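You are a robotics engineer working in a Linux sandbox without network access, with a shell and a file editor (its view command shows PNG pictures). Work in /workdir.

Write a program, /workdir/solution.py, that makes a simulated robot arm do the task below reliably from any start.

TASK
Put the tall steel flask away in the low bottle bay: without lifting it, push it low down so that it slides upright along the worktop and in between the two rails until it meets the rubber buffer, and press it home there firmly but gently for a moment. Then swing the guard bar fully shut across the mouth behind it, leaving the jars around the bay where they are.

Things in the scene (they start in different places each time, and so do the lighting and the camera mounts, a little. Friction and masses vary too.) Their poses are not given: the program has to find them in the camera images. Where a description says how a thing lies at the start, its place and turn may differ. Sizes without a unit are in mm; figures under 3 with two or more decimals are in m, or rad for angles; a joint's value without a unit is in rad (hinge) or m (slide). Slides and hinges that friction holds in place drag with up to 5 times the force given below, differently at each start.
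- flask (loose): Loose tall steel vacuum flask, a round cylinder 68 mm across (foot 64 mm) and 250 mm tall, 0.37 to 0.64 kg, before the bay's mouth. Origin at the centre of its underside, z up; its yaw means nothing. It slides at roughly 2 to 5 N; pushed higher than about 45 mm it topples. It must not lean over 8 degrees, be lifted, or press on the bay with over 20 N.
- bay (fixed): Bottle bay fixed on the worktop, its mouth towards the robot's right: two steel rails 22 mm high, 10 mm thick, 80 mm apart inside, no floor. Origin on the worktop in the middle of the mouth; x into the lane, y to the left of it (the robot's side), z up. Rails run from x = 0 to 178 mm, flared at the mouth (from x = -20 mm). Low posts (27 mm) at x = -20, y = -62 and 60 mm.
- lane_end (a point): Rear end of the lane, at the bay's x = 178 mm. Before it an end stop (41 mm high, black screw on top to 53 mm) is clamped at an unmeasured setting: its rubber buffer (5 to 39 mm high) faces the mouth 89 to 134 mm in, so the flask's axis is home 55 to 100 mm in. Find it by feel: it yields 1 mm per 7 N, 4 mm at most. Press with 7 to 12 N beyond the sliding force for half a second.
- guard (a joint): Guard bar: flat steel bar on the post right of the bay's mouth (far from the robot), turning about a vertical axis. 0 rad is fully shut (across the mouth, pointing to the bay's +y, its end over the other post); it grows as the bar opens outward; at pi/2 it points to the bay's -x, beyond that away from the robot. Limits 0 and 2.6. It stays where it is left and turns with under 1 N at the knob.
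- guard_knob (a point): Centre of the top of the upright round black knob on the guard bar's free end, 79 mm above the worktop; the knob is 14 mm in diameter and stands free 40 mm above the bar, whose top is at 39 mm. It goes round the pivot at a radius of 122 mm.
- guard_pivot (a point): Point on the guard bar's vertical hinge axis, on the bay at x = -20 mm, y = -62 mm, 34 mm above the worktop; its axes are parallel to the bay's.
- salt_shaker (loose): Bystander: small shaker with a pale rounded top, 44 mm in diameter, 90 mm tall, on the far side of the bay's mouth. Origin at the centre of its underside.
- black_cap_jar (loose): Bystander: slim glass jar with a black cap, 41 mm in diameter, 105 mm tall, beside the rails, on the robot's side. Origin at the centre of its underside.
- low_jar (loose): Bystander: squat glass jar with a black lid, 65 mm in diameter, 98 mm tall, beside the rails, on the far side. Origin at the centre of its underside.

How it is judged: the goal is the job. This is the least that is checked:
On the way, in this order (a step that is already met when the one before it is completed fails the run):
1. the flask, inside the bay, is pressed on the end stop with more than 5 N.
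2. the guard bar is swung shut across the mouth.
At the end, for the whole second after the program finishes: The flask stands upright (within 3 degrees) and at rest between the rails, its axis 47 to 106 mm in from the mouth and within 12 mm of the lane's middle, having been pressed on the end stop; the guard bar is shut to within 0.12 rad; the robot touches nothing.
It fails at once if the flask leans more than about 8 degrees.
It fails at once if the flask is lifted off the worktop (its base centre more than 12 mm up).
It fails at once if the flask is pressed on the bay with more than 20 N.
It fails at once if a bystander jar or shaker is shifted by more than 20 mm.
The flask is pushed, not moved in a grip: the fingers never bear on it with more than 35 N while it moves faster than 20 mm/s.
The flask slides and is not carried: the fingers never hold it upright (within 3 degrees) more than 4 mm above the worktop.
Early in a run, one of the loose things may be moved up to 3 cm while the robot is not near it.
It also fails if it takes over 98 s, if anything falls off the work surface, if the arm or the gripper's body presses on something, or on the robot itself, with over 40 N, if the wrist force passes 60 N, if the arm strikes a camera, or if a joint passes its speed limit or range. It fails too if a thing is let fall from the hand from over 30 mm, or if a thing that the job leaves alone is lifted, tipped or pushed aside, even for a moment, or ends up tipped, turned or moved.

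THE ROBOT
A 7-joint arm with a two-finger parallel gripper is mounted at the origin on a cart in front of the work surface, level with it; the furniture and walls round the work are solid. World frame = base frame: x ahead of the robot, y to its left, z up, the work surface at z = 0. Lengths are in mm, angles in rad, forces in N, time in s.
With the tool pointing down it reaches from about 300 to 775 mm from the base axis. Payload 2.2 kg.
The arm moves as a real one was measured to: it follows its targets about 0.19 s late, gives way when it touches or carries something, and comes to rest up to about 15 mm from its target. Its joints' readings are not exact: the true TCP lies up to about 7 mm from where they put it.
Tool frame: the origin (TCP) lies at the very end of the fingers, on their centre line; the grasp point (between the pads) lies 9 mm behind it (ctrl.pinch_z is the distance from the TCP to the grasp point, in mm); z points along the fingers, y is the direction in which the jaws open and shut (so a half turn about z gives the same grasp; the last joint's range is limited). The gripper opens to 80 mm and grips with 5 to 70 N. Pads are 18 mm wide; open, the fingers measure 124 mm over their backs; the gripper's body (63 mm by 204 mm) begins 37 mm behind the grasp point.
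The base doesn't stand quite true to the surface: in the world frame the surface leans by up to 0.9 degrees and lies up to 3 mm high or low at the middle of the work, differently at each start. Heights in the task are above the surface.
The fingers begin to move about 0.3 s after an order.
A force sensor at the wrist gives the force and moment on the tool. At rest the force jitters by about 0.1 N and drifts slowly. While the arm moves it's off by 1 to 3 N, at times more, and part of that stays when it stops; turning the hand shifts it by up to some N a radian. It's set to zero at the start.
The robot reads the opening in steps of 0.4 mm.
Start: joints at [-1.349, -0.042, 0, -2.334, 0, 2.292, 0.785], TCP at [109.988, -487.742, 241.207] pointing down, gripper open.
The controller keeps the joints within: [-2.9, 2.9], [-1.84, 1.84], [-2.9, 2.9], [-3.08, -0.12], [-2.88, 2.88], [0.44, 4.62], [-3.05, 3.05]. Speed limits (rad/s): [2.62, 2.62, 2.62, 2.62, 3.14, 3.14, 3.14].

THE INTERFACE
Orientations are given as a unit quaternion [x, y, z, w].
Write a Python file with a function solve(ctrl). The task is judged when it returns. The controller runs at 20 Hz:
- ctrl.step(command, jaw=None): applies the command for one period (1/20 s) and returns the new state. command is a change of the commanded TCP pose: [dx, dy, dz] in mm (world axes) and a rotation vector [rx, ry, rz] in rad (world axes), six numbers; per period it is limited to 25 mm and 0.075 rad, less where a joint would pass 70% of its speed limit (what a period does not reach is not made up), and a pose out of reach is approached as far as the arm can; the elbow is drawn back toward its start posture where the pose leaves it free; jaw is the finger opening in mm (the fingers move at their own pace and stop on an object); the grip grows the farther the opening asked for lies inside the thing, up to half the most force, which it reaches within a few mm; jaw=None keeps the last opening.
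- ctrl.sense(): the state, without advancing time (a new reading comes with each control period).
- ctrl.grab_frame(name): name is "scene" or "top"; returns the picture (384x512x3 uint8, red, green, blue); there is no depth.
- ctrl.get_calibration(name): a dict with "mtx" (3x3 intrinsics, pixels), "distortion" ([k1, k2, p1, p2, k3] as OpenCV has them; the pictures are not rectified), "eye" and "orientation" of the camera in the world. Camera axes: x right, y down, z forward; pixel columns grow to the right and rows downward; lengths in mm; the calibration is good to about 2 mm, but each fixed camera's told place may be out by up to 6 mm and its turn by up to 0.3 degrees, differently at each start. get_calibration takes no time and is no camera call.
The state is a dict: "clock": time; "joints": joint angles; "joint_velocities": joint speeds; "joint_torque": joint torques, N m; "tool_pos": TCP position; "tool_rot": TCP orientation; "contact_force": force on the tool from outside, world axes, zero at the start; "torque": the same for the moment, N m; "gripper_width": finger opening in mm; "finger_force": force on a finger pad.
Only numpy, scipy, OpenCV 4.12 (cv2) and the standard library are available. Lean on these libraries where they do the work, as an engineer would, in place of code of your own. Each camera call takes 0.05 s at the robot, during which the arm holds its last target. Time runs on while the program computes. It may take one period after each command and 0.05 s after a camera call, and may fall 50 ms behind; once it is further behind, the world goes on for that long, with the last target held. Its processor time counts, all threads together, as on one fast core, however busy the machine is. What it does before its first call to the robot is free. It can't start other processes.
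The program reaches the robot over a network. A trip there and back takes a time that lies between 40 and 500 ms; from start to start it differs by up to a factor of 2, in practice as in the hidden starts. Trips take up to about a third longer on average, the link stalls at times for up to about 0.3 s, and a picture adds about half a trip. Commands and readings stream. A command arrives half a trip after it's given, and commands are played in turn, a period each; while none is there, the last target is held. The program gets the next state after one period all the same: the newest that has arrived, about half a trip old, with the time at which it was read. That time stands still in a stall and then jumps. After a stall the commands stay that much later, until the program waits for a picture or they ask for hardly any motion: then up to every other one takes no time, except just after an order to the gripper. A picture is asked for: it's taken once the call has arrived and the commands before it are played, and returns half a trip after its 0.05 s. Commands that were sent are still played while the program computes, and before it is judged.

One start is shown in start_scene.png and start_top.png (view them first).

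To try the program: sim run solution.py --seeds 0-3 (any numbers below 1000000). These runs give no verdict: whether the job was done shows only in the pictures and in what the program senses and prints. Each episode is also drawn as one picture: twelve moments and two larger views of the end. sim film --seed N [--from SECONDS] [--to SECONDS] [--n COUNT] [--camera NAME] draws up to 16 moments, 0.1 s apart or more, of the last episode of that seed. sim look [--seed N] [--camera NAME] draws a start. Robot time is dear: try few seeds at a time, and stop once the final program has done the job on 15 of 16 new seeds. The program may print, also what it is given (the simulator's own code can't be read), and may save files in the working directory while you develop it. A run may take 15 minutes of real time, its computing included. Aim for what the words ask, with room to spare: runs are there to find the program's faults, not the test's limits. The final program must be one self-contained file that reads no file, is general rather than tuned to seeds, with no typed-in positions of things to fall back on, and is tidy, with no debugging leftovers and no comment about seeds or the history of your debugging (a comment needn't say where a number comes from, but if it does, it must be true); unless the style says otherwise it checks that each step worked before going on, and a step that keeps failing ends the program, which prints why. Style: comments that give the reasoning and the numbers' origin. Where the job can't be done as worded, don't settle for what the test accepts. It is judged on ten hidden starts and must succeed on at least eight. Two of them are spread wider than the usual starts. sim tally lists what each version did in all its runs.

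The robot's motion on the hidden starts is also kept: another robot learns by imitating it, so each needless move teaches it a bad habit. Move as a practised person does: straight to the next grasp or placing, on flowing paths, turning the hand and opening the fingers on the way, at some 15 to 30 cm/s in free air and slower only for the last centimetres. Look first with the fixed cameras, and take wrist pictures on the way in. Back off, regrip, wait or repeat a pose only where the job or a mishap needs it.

View /workdir/start_scene.png

View /workdir/start_top.png

```bash
cd /workdir; ls -la; sim --help; nproc; python3 -c "import sys,cv2,scipy,numpy;print(sys.version,cv2.__version__,scipy.__version__,numpy.__version__)"; python3 -c "import matplotlib"
```

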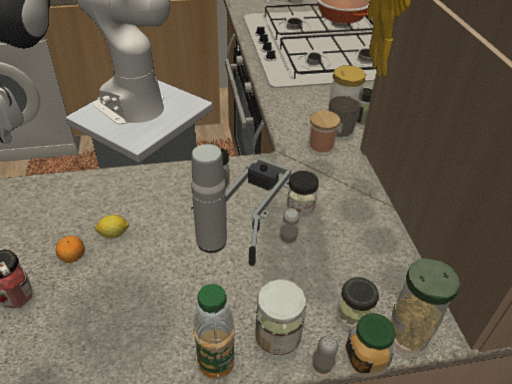

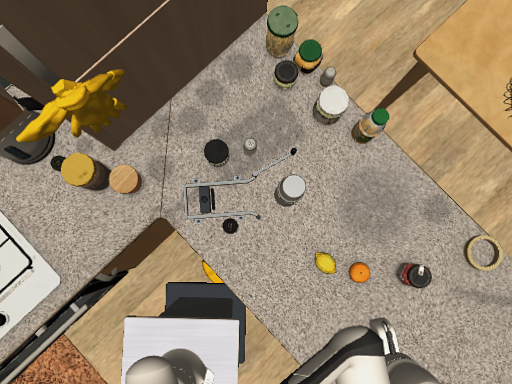

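```text
total 732
drwxr-xr-x  3 agent agent   4096 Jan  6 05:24 .
drwxr-xr-x 23 root  root    4096 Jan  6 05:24 ..
drwxr-xr-x  2 agent agent   4096 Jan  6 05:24 pics
-rw-r--r--  1 agent agent 355848 Jan  1  1970 start_scene.png
-rw-r--r--  1 agent agent 378785 Jan  1  1970 start_top.png
usage: sim [-h] {run,look,film,tally} ...

positional arguments:
  {run,look,film,tally}

options:
  -h, --help            show this help message and exit
4
3.13.15 (main, Aug  5 2026, 12:25:43) [GCC 15.3.0] 4.12.0 1.16.1 2.3.5
Traceback (most recent call last):
  File "<string>", line 1, in <module>
    import matplotlib
ModuleNotFoundError: No module named 'matplotlib'
```

```bash
cd /workdir; ls pics; for c in run look film tally; do sim $c --help; done
mkdir -p data; cat > grab.py <<'E'
import numpy as np, cv2, pickle, time
def solve(ctrl):
    cal={n:ctrl.get_calibration(n) for n in("scene","top")}
    im={n:ctrl.grab_frame(n) for n in("scene","top")}
    print(cal, ctrl.sense(), [a for a in dir(ctrl) if a[0]!='_'], ctrl.pinch_z)
    pickle.dump((cal,im),open('data/%d.pkl'%(time.time()*1000),'wb'))
E
time sim run grab.py --seeds 0; ls data pics
```

```text
usage: sim run [-h] [--seeds SEEDS] [--film] program

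positional arguments:
  program

options:
  -h, --help     show this help message and exit
  --seeds SEEDS
  --film
usage: sim look [-h] [--seed SEED] [--camera CAMERA]

options:
  -h, --help       show this help message and exit
  --seed SEED
  --camera CAMERA
usage: sim film [-h] [--seed SEED] [--from START] [--to STOP] [--n N]
                [--camera CAMERA]

options:
  -h, --help       show this help message and exit
  --seed SEED
  --from START
  --to STOP
  --n N
  --camera CAMERA
usage: sim tally [-h] [program]

positional arguments:
  program

options:
  -h, --help  show this help message and exit
seed 0: ran (2.2 s)
  peaks (forces smoothed over 0.04 s; joint_speed as a share of its limit): {'wrist_N': 0.05, 'joint_speed': 0.0}
  printed:
    {'scene': {'mtx': array([[481.65060623,   0.        , 248.34949258],
           [  0.        , 481.65060623, 187.14680957],
           [  0.        ,   0.        ,   1.        ]]), 'distortion': array([-0.03629343,  0.        ,  0.        ,  0.        ,  0.        ]), 'eye': array([ 956.58287837, -828.94172241,  787.50074646]), 'orientation': array([ 0.86951379,  0.27065365, -0.13092354, -0.39185634])}, 'top': {'mtx': array([[481.92984848,   0.        , 248.43537142],
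           [  0.        , 481.92984848, 182.32289155],
           [  0.        ,   0.        ,   1.        ]]), 'distortion': array([0.03110949, 0.        , 0.        , 0.        , 0.        ]), 'eye': array([ 402.22445862, -156.62340308, 1388.4777247 ]), 'orientation': array([ 0.70729931, -0.70561093,  0.02786353, -0.03262692])}} {'clock': 0.7667, 'joints': array([-1.34909570e+00, -4.21156976e-02,  9.90975707e-05, -2.33638430e+00,
            3.78512853e-06,  2.29241482e+00,  7.85402343e-01]), 'joint_velocities': array([ 6.05521830e-04, -9.93332034e-06,  5.72584389e-04,  8.49429171e-04,
           -8.18536310e-04, -1.18630350e-03, -2.50416053e-04]), 'joint_torque': array([ -0.05043787, -26.61462985,  -0.09142008,  21.13574013,
             0.47061951,   2.36538132,   0.0435816 ]), 'tool_pos': array([ 109.80413302, -486.91502766,  240.46065315]), 'tool_rot': array([ 7.81017550e-01, -6.24508388e-01, -7.24339012e-04, -5.78326539e-04]), 'contact_force': array([-0.07718917, -0.06201592, -0.0310557 ]), 'torque': array([-6.98786112e-03, -3.10931897e-05, -7.45617954e-03]), 'finger_force': 0.0, 'gripper_width': 80.565} ['Unreachable', 'get_calibration', 'grab_frame', 'pinch_z', 'sense', 'step'] 8.8
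1 run
data:
1799213328441.pkl

pics:

real	0m5.599s
user	0m0.020s
sys	0m0.008s
```

```bash
cd /workdir; time sim look --seed 1; sim look --seed 2 --camera top; ls -la pics; sim tally
```

```text
picture: /workdir/pics/look_1.png
picture: /workdir/pics/look_2.png
total 728
drwxr-xr-x 2 agent agent   4096 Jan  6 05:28 .
drwxr-xr-x 4 agent agent   4096 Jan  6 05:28 ..
-rw-r--r-- 1 agent agent 354413 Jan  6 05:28 look_1.png
-rw-r--r-- 1 agent agent 376998 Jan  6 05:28 look_2.png
version 1, grab.py: 1 runs, on seeds 0; peak wrist force 0 N, highest fall 0 mm, largest shift of a thing to be left alone 0 mm
The program as it stands hasn't run.

real	0m2.589s
user	0m0.016s
sys	0m0.012s
```

```bash
cd /workdir; sed -i '/print(cal/d' grab.py; sim run grab.py --seeds 1-11 | grep seed; cd data; i=0; for f in $(ls 1*.pkl); do mv $f s$i.pkl; i=$((i+1)); done; ls; cd ..
cat > m.py <<'E'
import pickle,cv2,numpy as np
D=[pickle.load(open(f'data/s{i}.pkl','rb')) for i in range(12)]
for n in('scene','top'):
    ims=[d[1][n][:,:,::-1] for d in D]
    cv2.imwrite(f'pics/all_{n}.png',np.vstack([np.hstack(ims[i:i+3]) for i in range(0,12,3)]))
    for d in D: print(n,d[0][n]['eye'].round(),d[0][n]['orientation'].round(3),d[0][n]['mtx'][0].round(1))
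print(np.abs(cv2.imread('pics/look_2.png').astype(int)-D[2][1]['top'][:,:,::-1]).mean())
E
python3 m.py
```

View /workdir/pics/all_scene.png

View /workdir/pics/all_top.png

```text
seed 1: ran (1.95 s)
seed 2: ran (1.91 s)
seed 3: ran (2.0 s)
seed 4: ran (1.83 s)
seed 5: ran (1.93 s)
seed 6: ran (1.89 s)
seed 7: ran (1.97 s)
seed 8: ran (1.83 s)
seed 9: ran (1.88 s)
seed 10: ran (1.83 s)
seed 11: ran (2.03 s)
s0.pkl
s1.pkl
s10.pkl
s11.pkl
s2.pkl
s3.pkl
s4.pkl
s5.pkl
s6.pkl
s7.pkl
s8.pkl
s9.pkl
scene [ 957. -829.  788.] [ 0.87   0.271 -0.131 -0.392] [481.7   0.  248.3]
scene [ 982. -803.  788.] [ 0.874  0.268 -0.124 -0.386] [481.7   0.  248.3]
scene [ 950. -831.  793.] [ 0.87   0.284 -0.117 -0.387] [481.7   0.  248.3]
scene [ 949. -814.  805.] [ 0.867  0.289 -0.111 -0.389] [481.7   0.  248.3]
scene [ 974. -797.  815.] [ 0.875  0.283 -0.125 -0.373] [481.7   0.  248.3]
scene [ 983. -796.  812.] [ 0.873  0.272 -0.131 -0.383] [481.7   0.  248.3]
scene [ 962. -804.  784.] [ 0.872  0.264 -0.123 -0.393] [481.7   0.  248.3]
scene [ 938. -825.  785.] [ 0.873  0.262 -0.117 -0.394] [481.7   0.  248.3]
scene [ 945. -804.  810.] [ 0.879  0.268 -0.112 -0.378] [481.7   0.  248.3]
scene [ 961. -786.  788.] [ 0.865  0.293 -0.136 -0.384] [481.7   0.  248.3]
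scene [ 951. -806.  783.] [ 0.872  0.278 -0.113 -0.387] [481.7   0.  248.3]
scene [ 939. -795.  814.] [ 0.874  0.282 -0.114 -0.38 ] [481.7   0.  248.3]
top [ 402. -157. 1388.] [ 0.707 -0.706  0.028 -0.033] [481.9   0.  248.4]
top [ 419. -155. 1382.] [-0.7    0.714 -0.02   0.015] [481.9   0.  248.4]
top [ 384. -178. 1409.] [-0.696  0.717 -0.025  0.035] [481.9   0.  248.4]
top [ 382. -170. 1401.] [-0.702  0.711 -0.027  0.032] [481.9   0.  248.4]
top [ 416. -153. 1382.] [-0.695  0.718 -0.032  0.025] [481.9   0.  248.4]
top [ 400. -179. 1410.] [ 0.715 -0.698  0.022 -0.027] [481.9   0.  248.4]
top [ 377. -175. 1408.] [-0.699  0.714 -0.03   0.037] [481.9   0.  248.4]
top [ 393. -162. 1378.] [-0.702  0.712 -0.032  0.02 ] [481.9   0.  248.4]
top [ 384. -148. 1401.] [-0.697  0.716 -0.039  0.027] [481.9   0.  248.4]
top [ 388. -154. 1408.] [ 0.71  -0.703  0.028 -0.033] [481.9   0.  248.4]
top [ 405. -169. 1414.] [-0.696  0.717 -0.027  0.022] [481.9   0.  248.4]
top [ 371. -152. 1376.] [ 0.71  -0.702  0.04  -0.037] [481.9   0.  248.4]
0.6506262885199653
```

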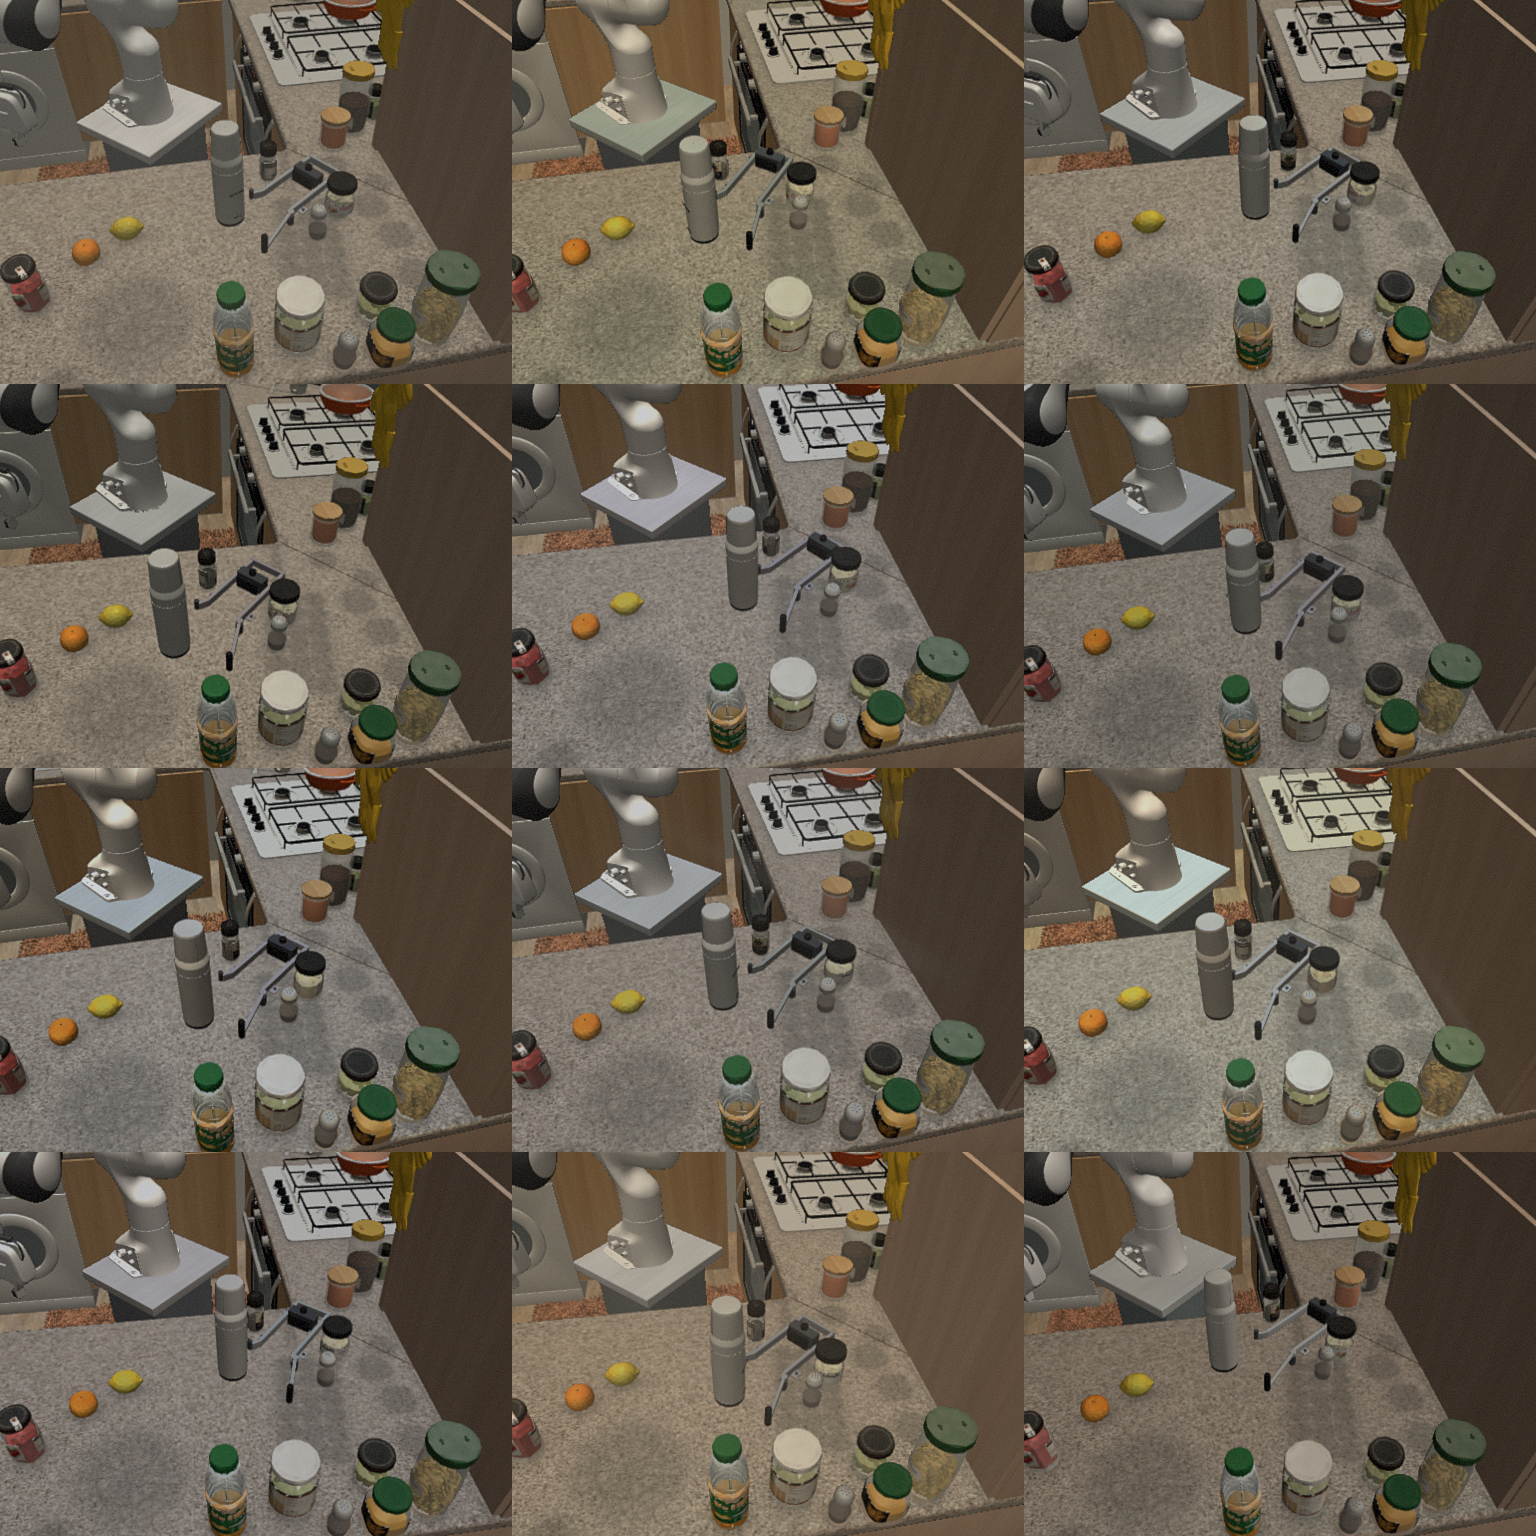

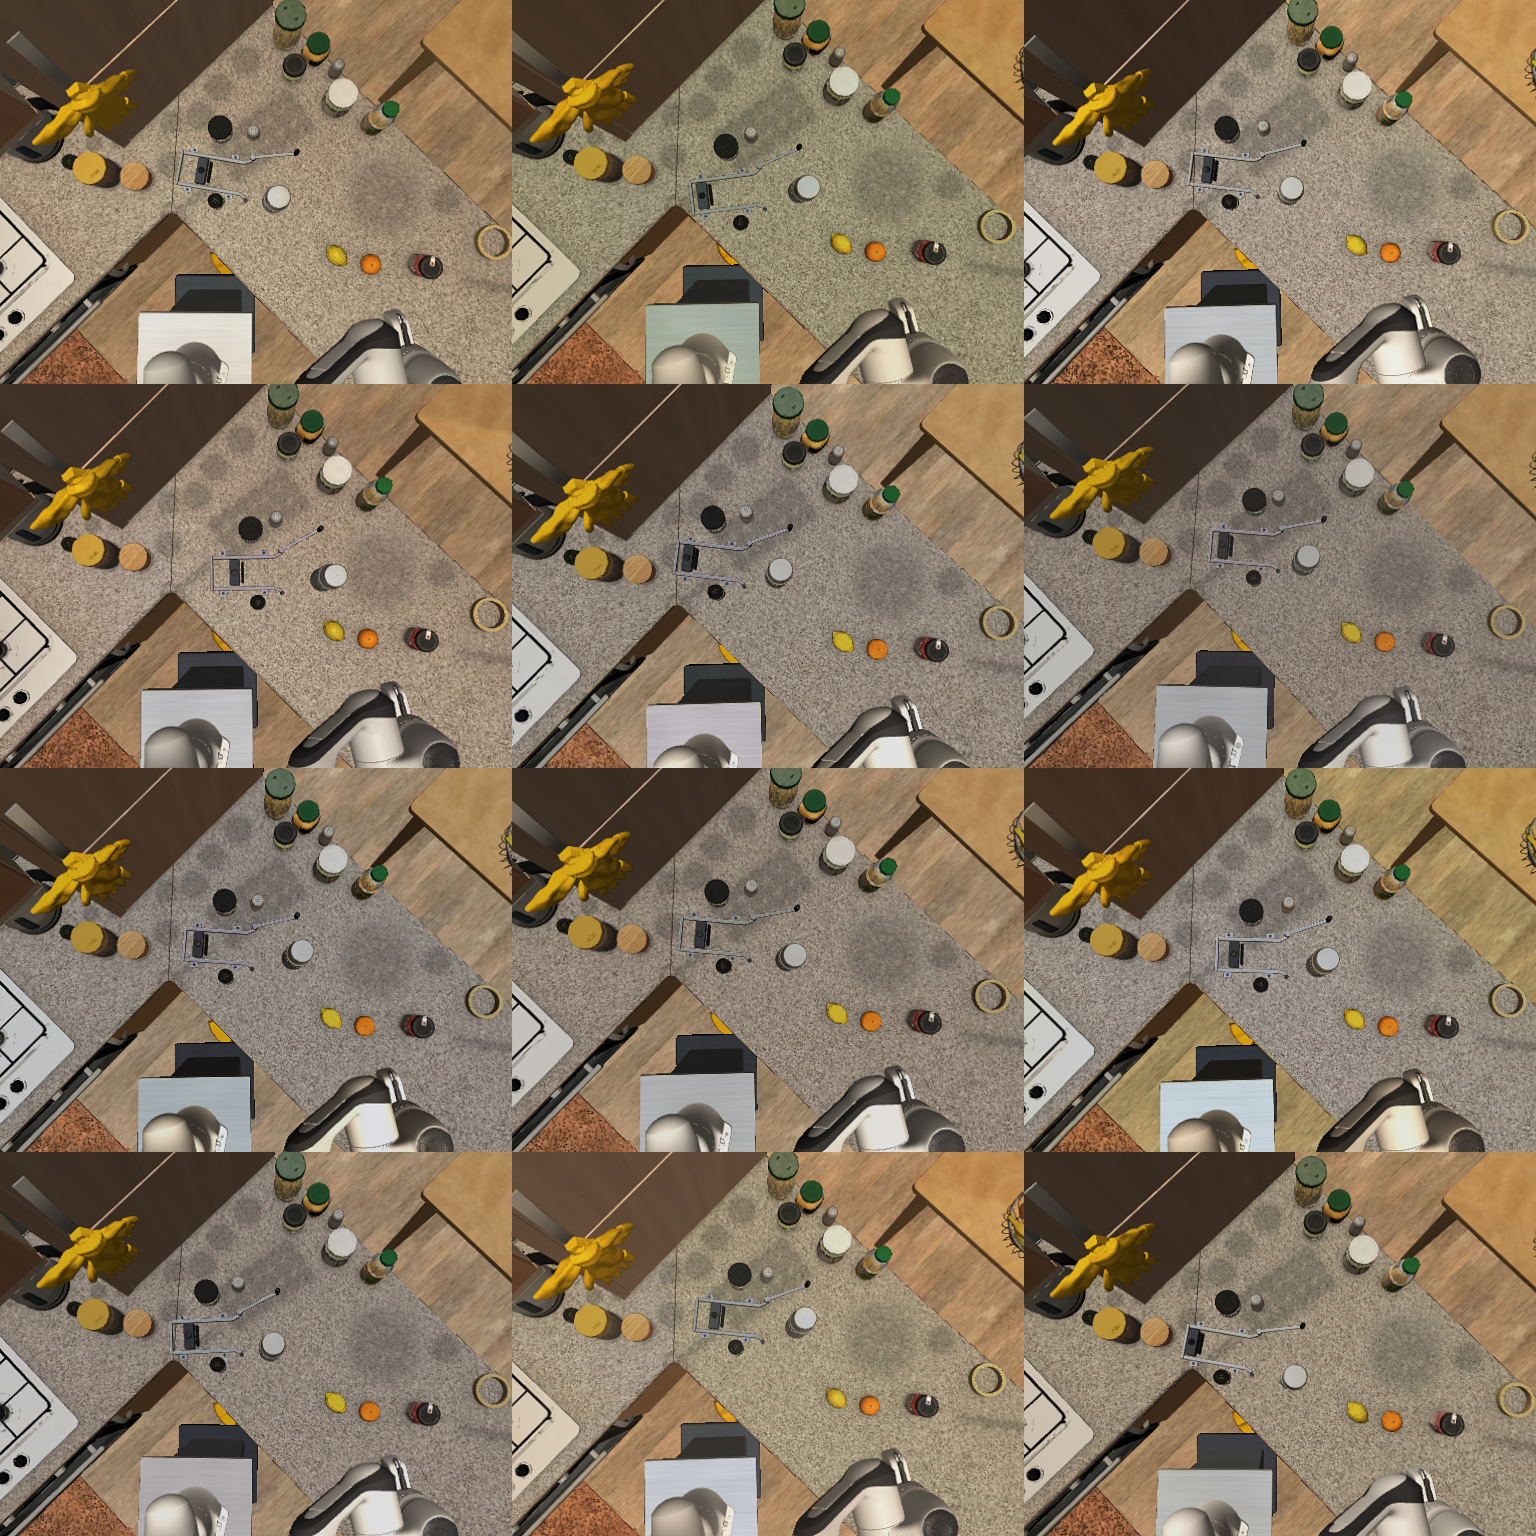

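```bash
cd /workdir; cat > m.py <<'E'
import pickle,cv2,numpy as np
D=[pickle.load(open(f'data/s{i}.pkl','rb')) for i in range(12)]
rows=[]
for i in (0,1,3):
    t=D[i][1]['top'][105:245,165:355,::-1]; s=D[i][1]['scene'][110:285,140:365,::-1]
    rows.append(np.hstack([cv2.resize(t,(950,700),interpolation=cv2.INTER_CUBIC),cv2.resize(s,(900,700),interpolation=cv2.INTER_CUBIC)]))
cv2.imwrite('pics/z.png',np.vstack(rows))
E
python3 m.py
```

View /workdir/pics/z.png

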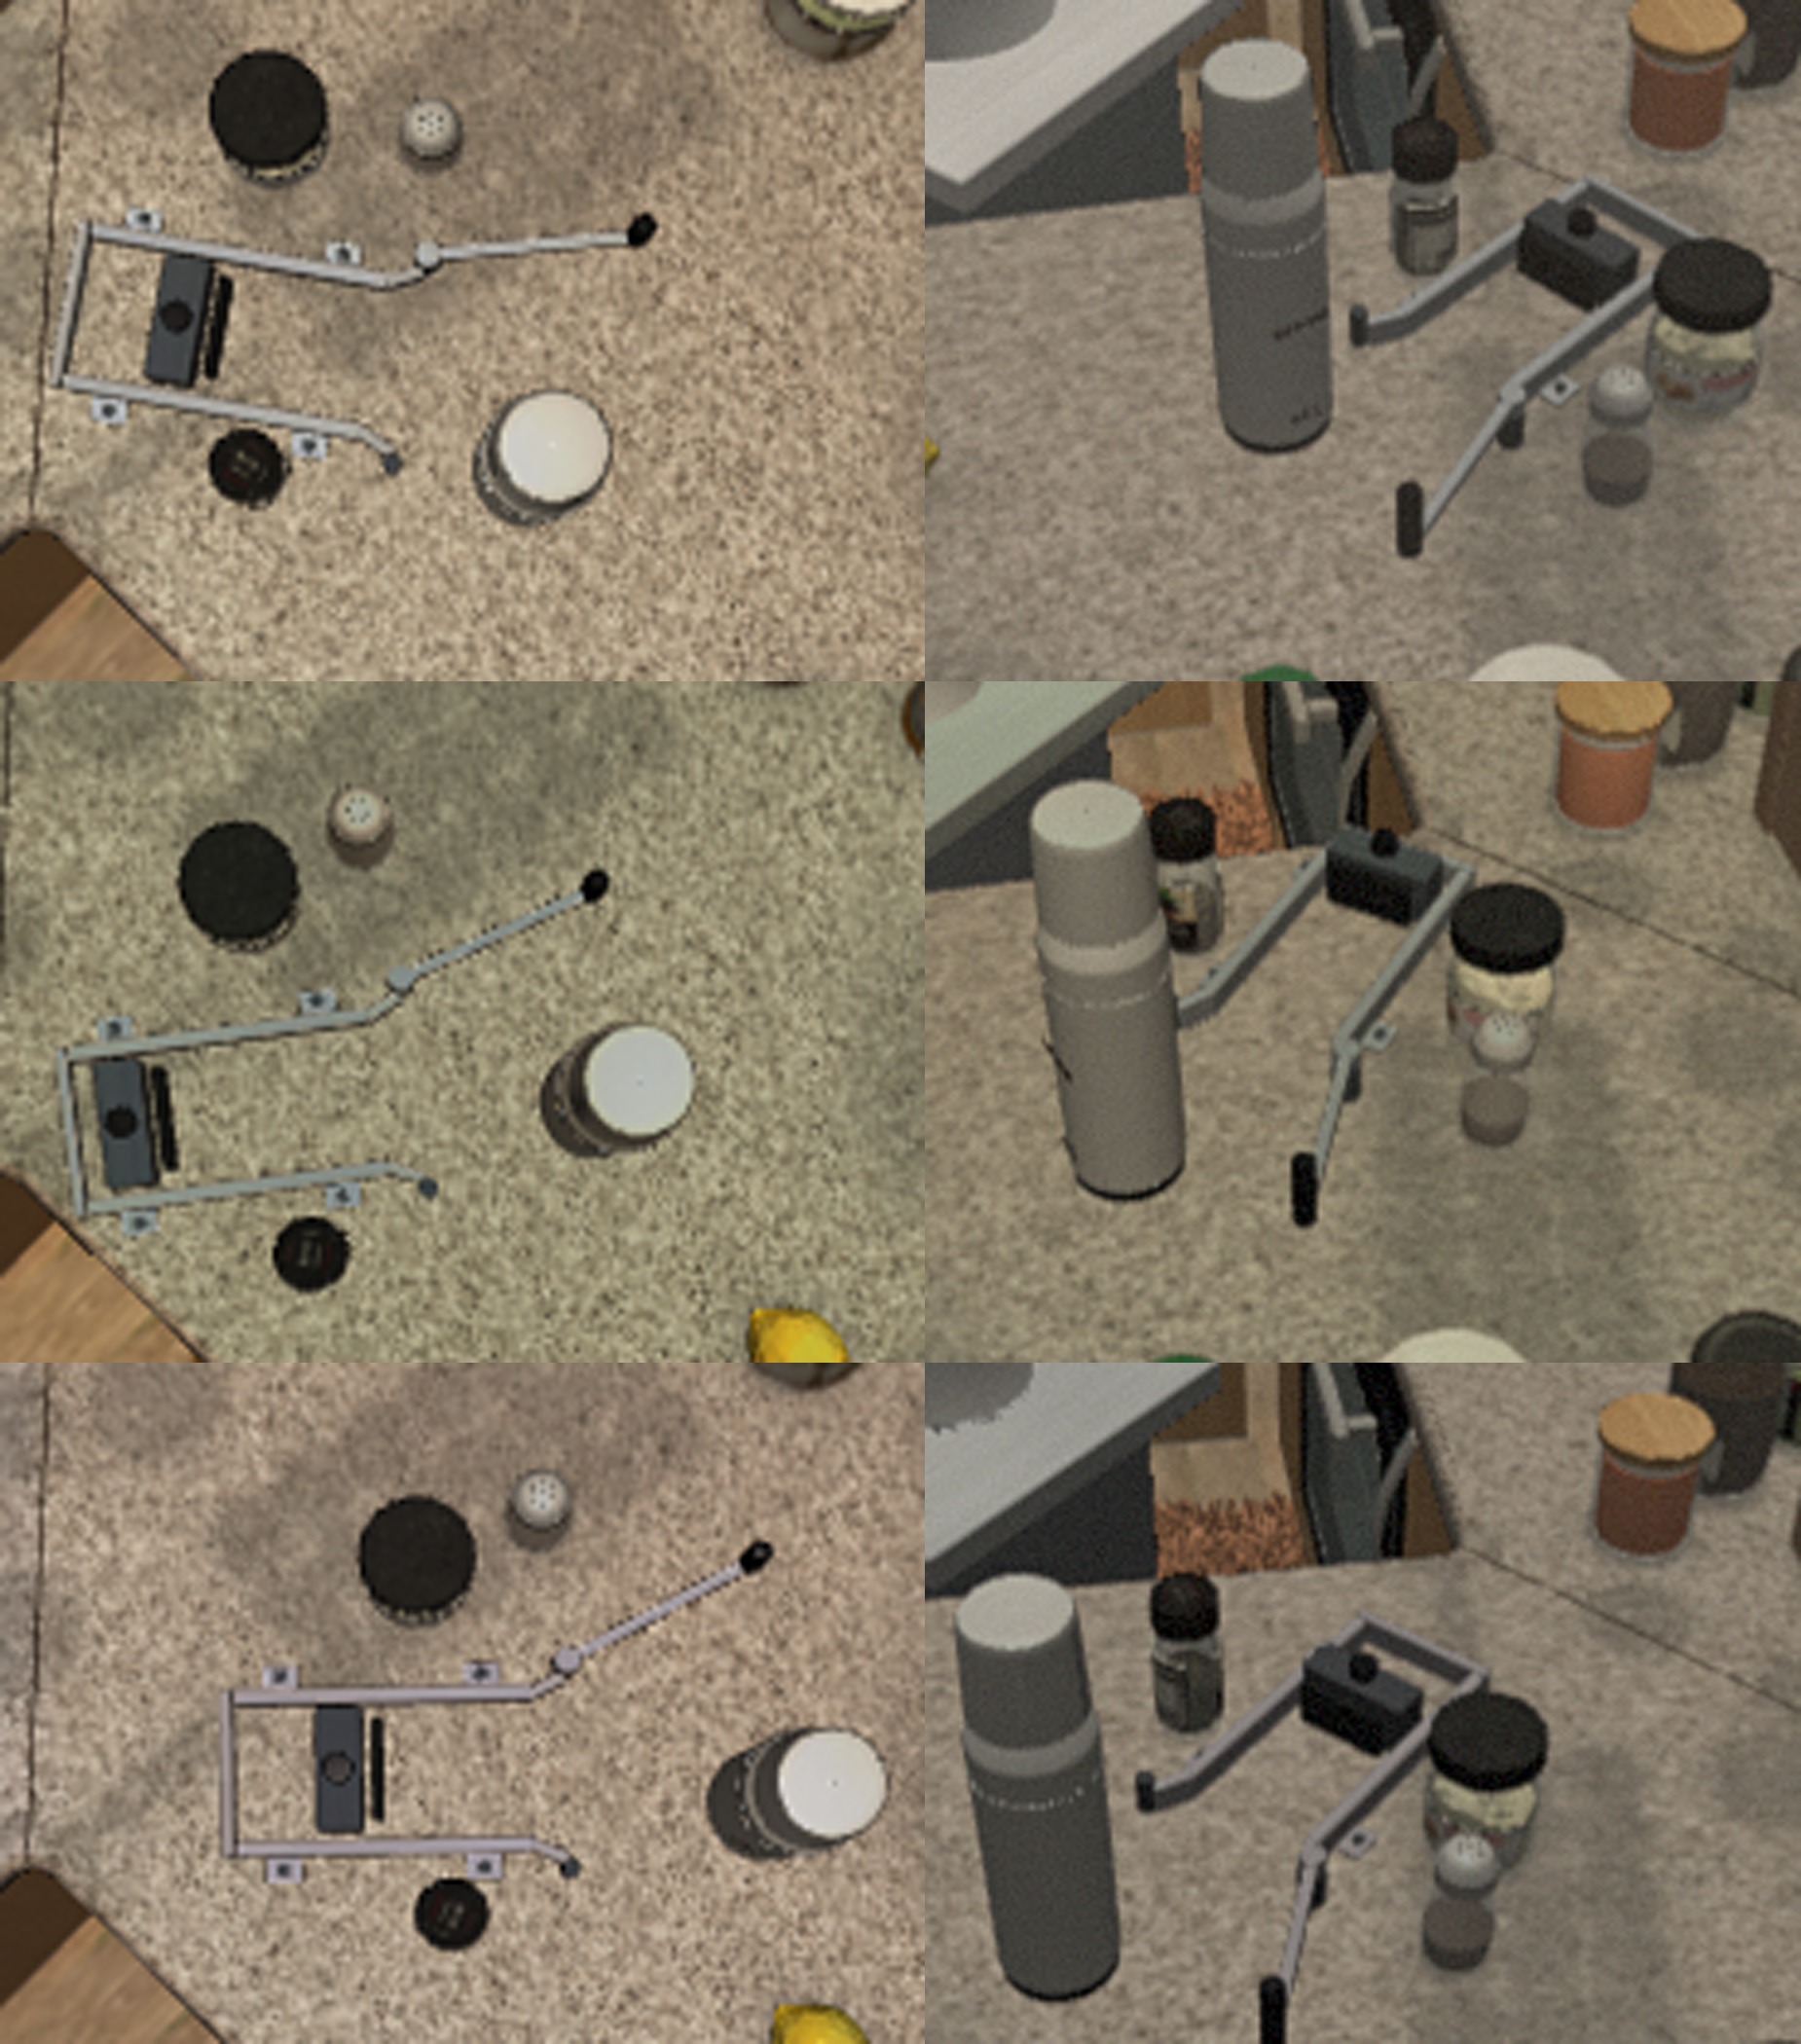

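```bash
cd /workdir; cat > lib.py <<'E'
import pickle,cv2,numpy as np
from scipy.spatial.transform import Rotation as Rot
D=[pickle.load(open(f'data/s{i}.pkl','rb')) for i in range(12)]
def proj(c,P):
    P=np.asarray(P,float); q=(P-c['eye'])@Rot.from_quat(c['orientation']).as_matrix()
    u=q[...,:2]/q[...,2:]; u=u*(1+c['distortion'][0]*(u**2).sum(-1,keepdims=True))
    return u*c['mtx'][0,0]+c['mtx'][:2,2]
def rect(c,im,z,x0,x1,y0,y1,s):
    X,Y=np.meshgrid(np.arange(x1,x0,-s),np.arange(y1,y0,-s),indexing='ij')
    uv=proj(c,np.dstack([X,Y,X*0+z])).astype('f')
    return cv2.remap(im,uv[...,0],uv[...,1],cv2.INTER_CUBIC)
E
cat > m.py <<'E'
from lib import *
o=[];o2=[]
for c,im in D:
    r=rect(c['top'],im['top'],22,250,650,-350,200,1.25).astype('f')
    l=np.log(r+5); ch=l[...,2]-l[...,0]; ch-=np.median(ch)
    o.append(np.clip(100+ch*400,0,255).astype('u1'))
    g=l.mean(2); e=np.abs(g-cv2.GaussianBlur(g,(0,0),3))
    ch=l[...,1]-(l[...,0]+l[...,2])/2; ch-=np.median(ch)
    o2.append(np.clip(128+ch*800,0,255).astype('u1'))
cv2.imwrite('pics/z.png',np.vstack([np.hstack(o[i:i+4]) for i in range(0,12,4)]+[np.hstack(o2[:4])]))
E
python3 m.py
```

View /workdir/pics/z.png

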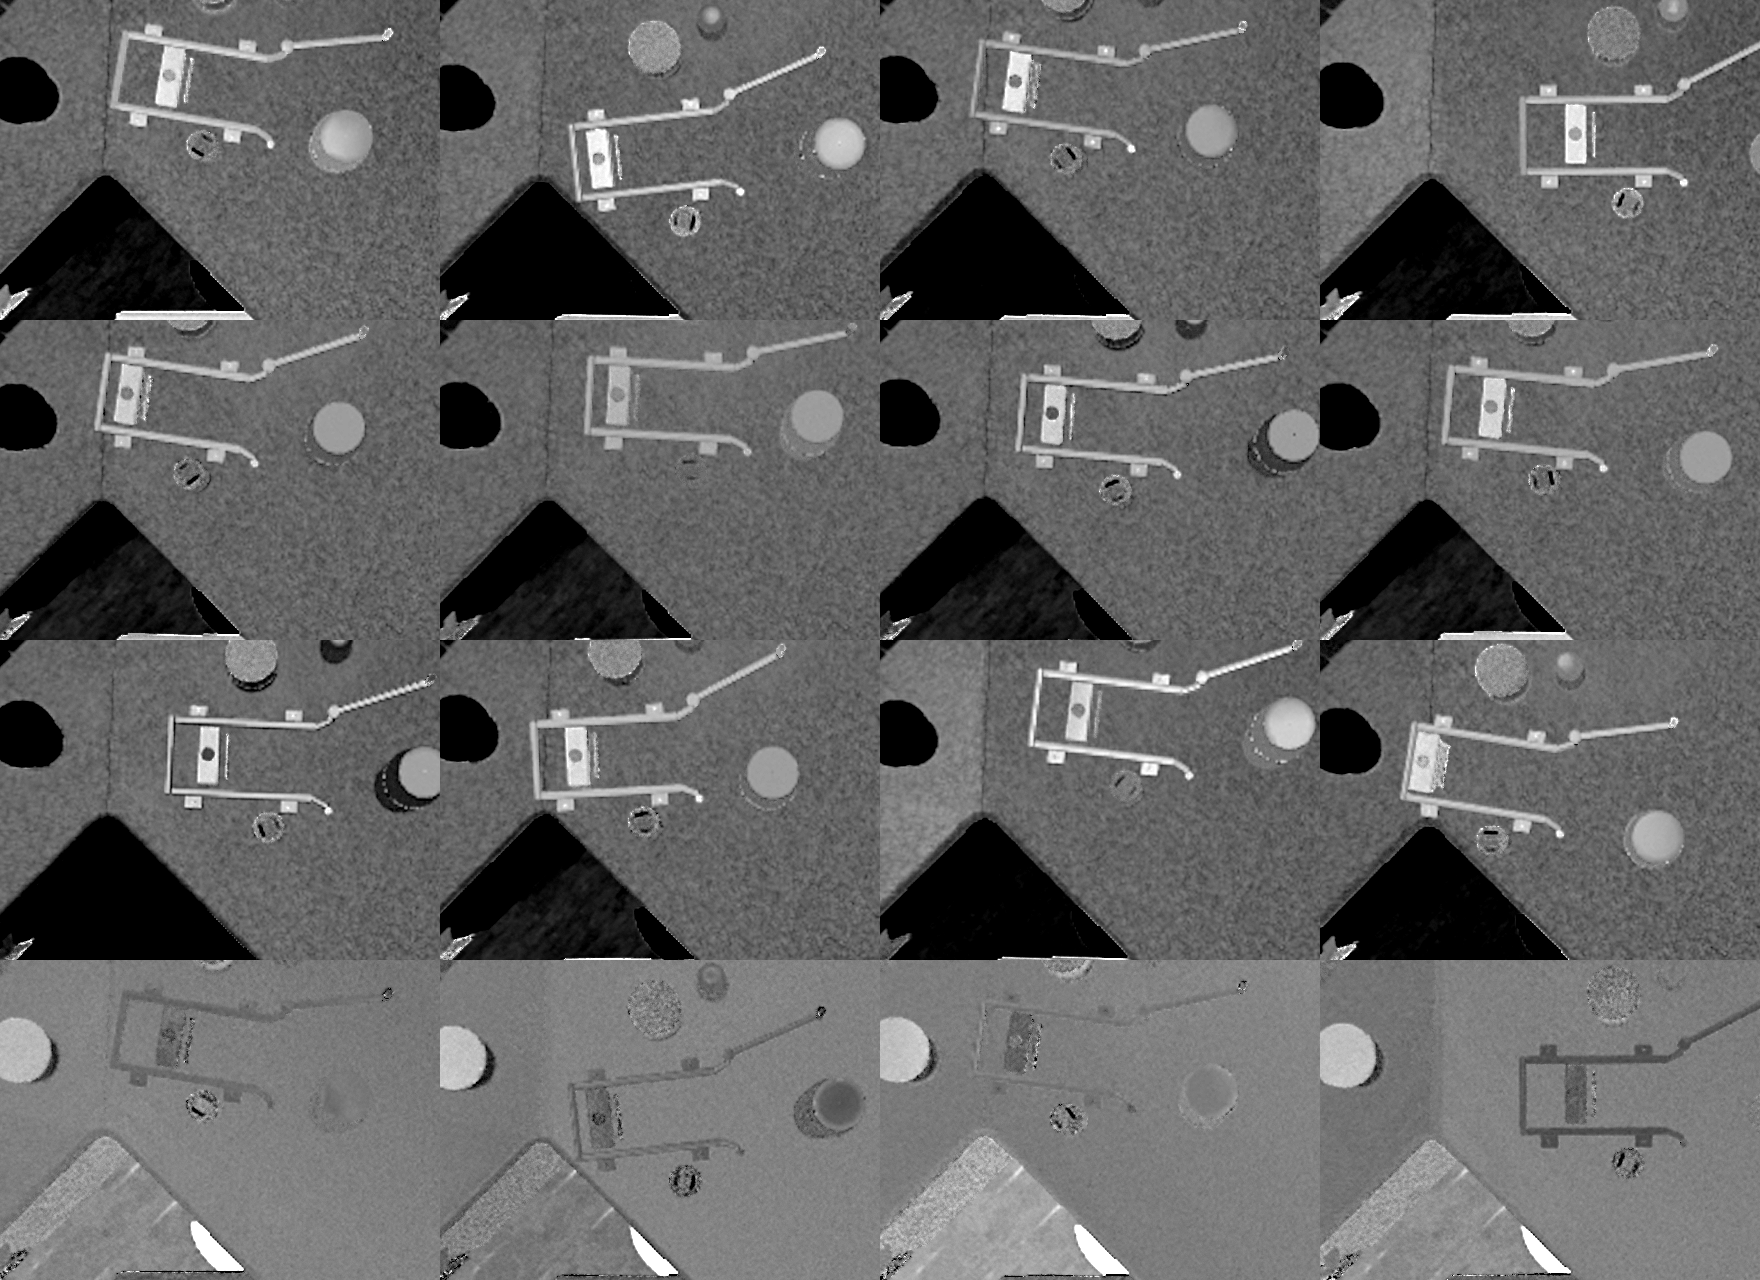

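```bash
cd /workdir; cat > per.py <<'E'
from lib import *
from scipy.optimize import minimize, least_squares
from scipy.ndimage import map_coordinates
import time
class View:
    def __init__(s,c,im):
        s.c=c; s.im=im; l=np.log(im.astype('f')+5)
        s.blue=l[...,2]-l[...,0]; s.light=l.mean(2); s.R=Rot.from_quat(c['orientation']).as_matrix()
    def uv(s,P):
        c=s.c;q=(np.asarray(P,float)-c['eye'])@s.R
        u=q[...,:2]/q[...,2:]; u=u*(1+c['distortion'][0]*(u**2).sum(-1,keepdims=True))
        return u*c['mtx'][0,0]+c['mtx'][:2,2]
    def at(s,f,P):
        uv=s.uv(P); return map_coordinates(f,[uv[...,1],uv[...,0]],order=1,mode='nearest')
def W(b,P):
    P=np.array(P,float); c,s=np.cos(b[2]),np.sin(b[2])
    return np.stack([b[0]+c*P[...,0]-s*P[...,1],b[1]+s*P[...,0]+c*P[...,1],P[...,2]],-1)
def B(b,p):
    c,s=np.cos(b[2]),np.sin(b[2]); d=np.array(p[:2])-b[:2]; return np.array([c*d[0]+s*d[1],-s*d[0]+c*d[1]])
def seg(a,b,z,off=0):
    a=np.array(a,float);b=np.array(b,float);L=np.linalg.norm(b-a);n=np.array([a[1]-b[1],b[0]-a[0]])/L
    p=np.linspace(a,b,int(L/3)+1)+off*n; return np.c_[p,np.full(len(p),z)]
SEG=[((2,45),(176,45)),((2,-45),(176,-45)),((182,-38),(182,38))]
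def pts(off): return np.vstack([seg(a,b,22,off) for a,b in SEG])
def bay(v):
    s=4;X,Y=np.meshgrid(np.arange(250,800,s),np.arange(-450,350,s),indexing='ij')
    m=v.at(v.blue,np.dstack([X,Y,X*0+22])); m=np.clip(m-np.median(m),0,.15).astype('f')
    best=(-9,)
    for yaw in np.radians(np.arange(50,131,3)):
        k=np.zeros((101,101),'f')
        for off,w in((0,1),(11,-.5),(-11,-.5)):
            ij=np.round(W((0,0,yaw),pts(off))[:,:2]/s).astype(int)+50; np.add.at(k,(ij[:,0],ij[:,1]),w/len(ij))
        r=cv2.filter2D(m,-1,k); i=np.unravel_index(r.argmax(),r.shape)
        best=max(best,(r[i],X[i],Y[i],yaw))
    on=np.vstack([pts(o) for o in(-3,0,3)]); off=np.vstack([pts(o) for o in(-9,9)])
    med=np.median(v.at(v.blue,W(best[1:],off))); f=np.clip(v.blue-med,-.02,.15)
    g=lambda p:v.at(f,W(p,off)).mean()-v.at(f,W(p,on)).mean()
    p=np.array(best[1:]);r=minimize(g,p,method='Nelder-Mead',options=dict(initial_simplex=np.vstack([p,p+np.diag([3,3,.02])]),xatol=.02,fatol=1e-5))
    return r.x,-r.fun
if __name__=='__main__':
    o=[];acc=0;BB=[]
    for c,im in D:
        v=View(c['top'],im['top']);t=time.time();b,sc=bay(v);print(b.round(3),sc,time.time()-t);BB.append(b)
        X,Y=np.meshgrid(np.arange(200,-200,-.25),np.arange(-80,80,.25));acc=acc+v.at(v.blue,W(b,np.dstack([X,Y,X*0+22])))
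    pickle.dump(BB,open('data/bays.pk','wb'))
    a=acc/12;a=cv2.cvtColor(np.clip(80+(a-np.median(a))*600,0,255).astype('u1'),cv2.COLOR_GRAY2BGR)
    for x in range(-200,200,20): a[::4,(200-x)*4-1]=(0,0,255) if x else (0,255,0)
    for y in range(-80,80,20): a[(y+80)*4,::4]=(0,0,255)
    cv2.imwrite('pics/z.png',a)
E
python3 per.py
```

View /workdir/pics/z.png

```text
[ 532.611 -128.5      1.401] 0.12814439833164215 0.06796455383300781
[ 468.697 -149.658    1.689] 0.10926897823810577 0.06412029266357422
[ 527.368 -100.998    1.43 ] 0.09453289955854416 0.06653642654418945
[ 481.184 -234.632    1.571] 0.11934401094913483 0.06597185134887695
[ 533.549 -107.342    1.42 ] 0.11768011003732681 0.06427240371704102
[ 546.681 -167.591    1.517] 0.11248958110809326 0.06544065475463867
[ 518.057 -157.622    1.477] 0.10640804469585419 0.0635526180267334
[ 526.576 -140.293    1.469] 0.11654512584209442 0.06341910362243652
[ 497.525 -191.897    1.512] 0.08417641371488571 0.0668175220489502
[ 511.132 -100.422    1.632] 0.1204884797334671 0.06556820869445801
[ 542.794 -174.295    1.443] 0.12011463195085526 0.0646977424621582
[470.061 -92.239   1.414] 0.10855695605278015 0.06600022315979004
```

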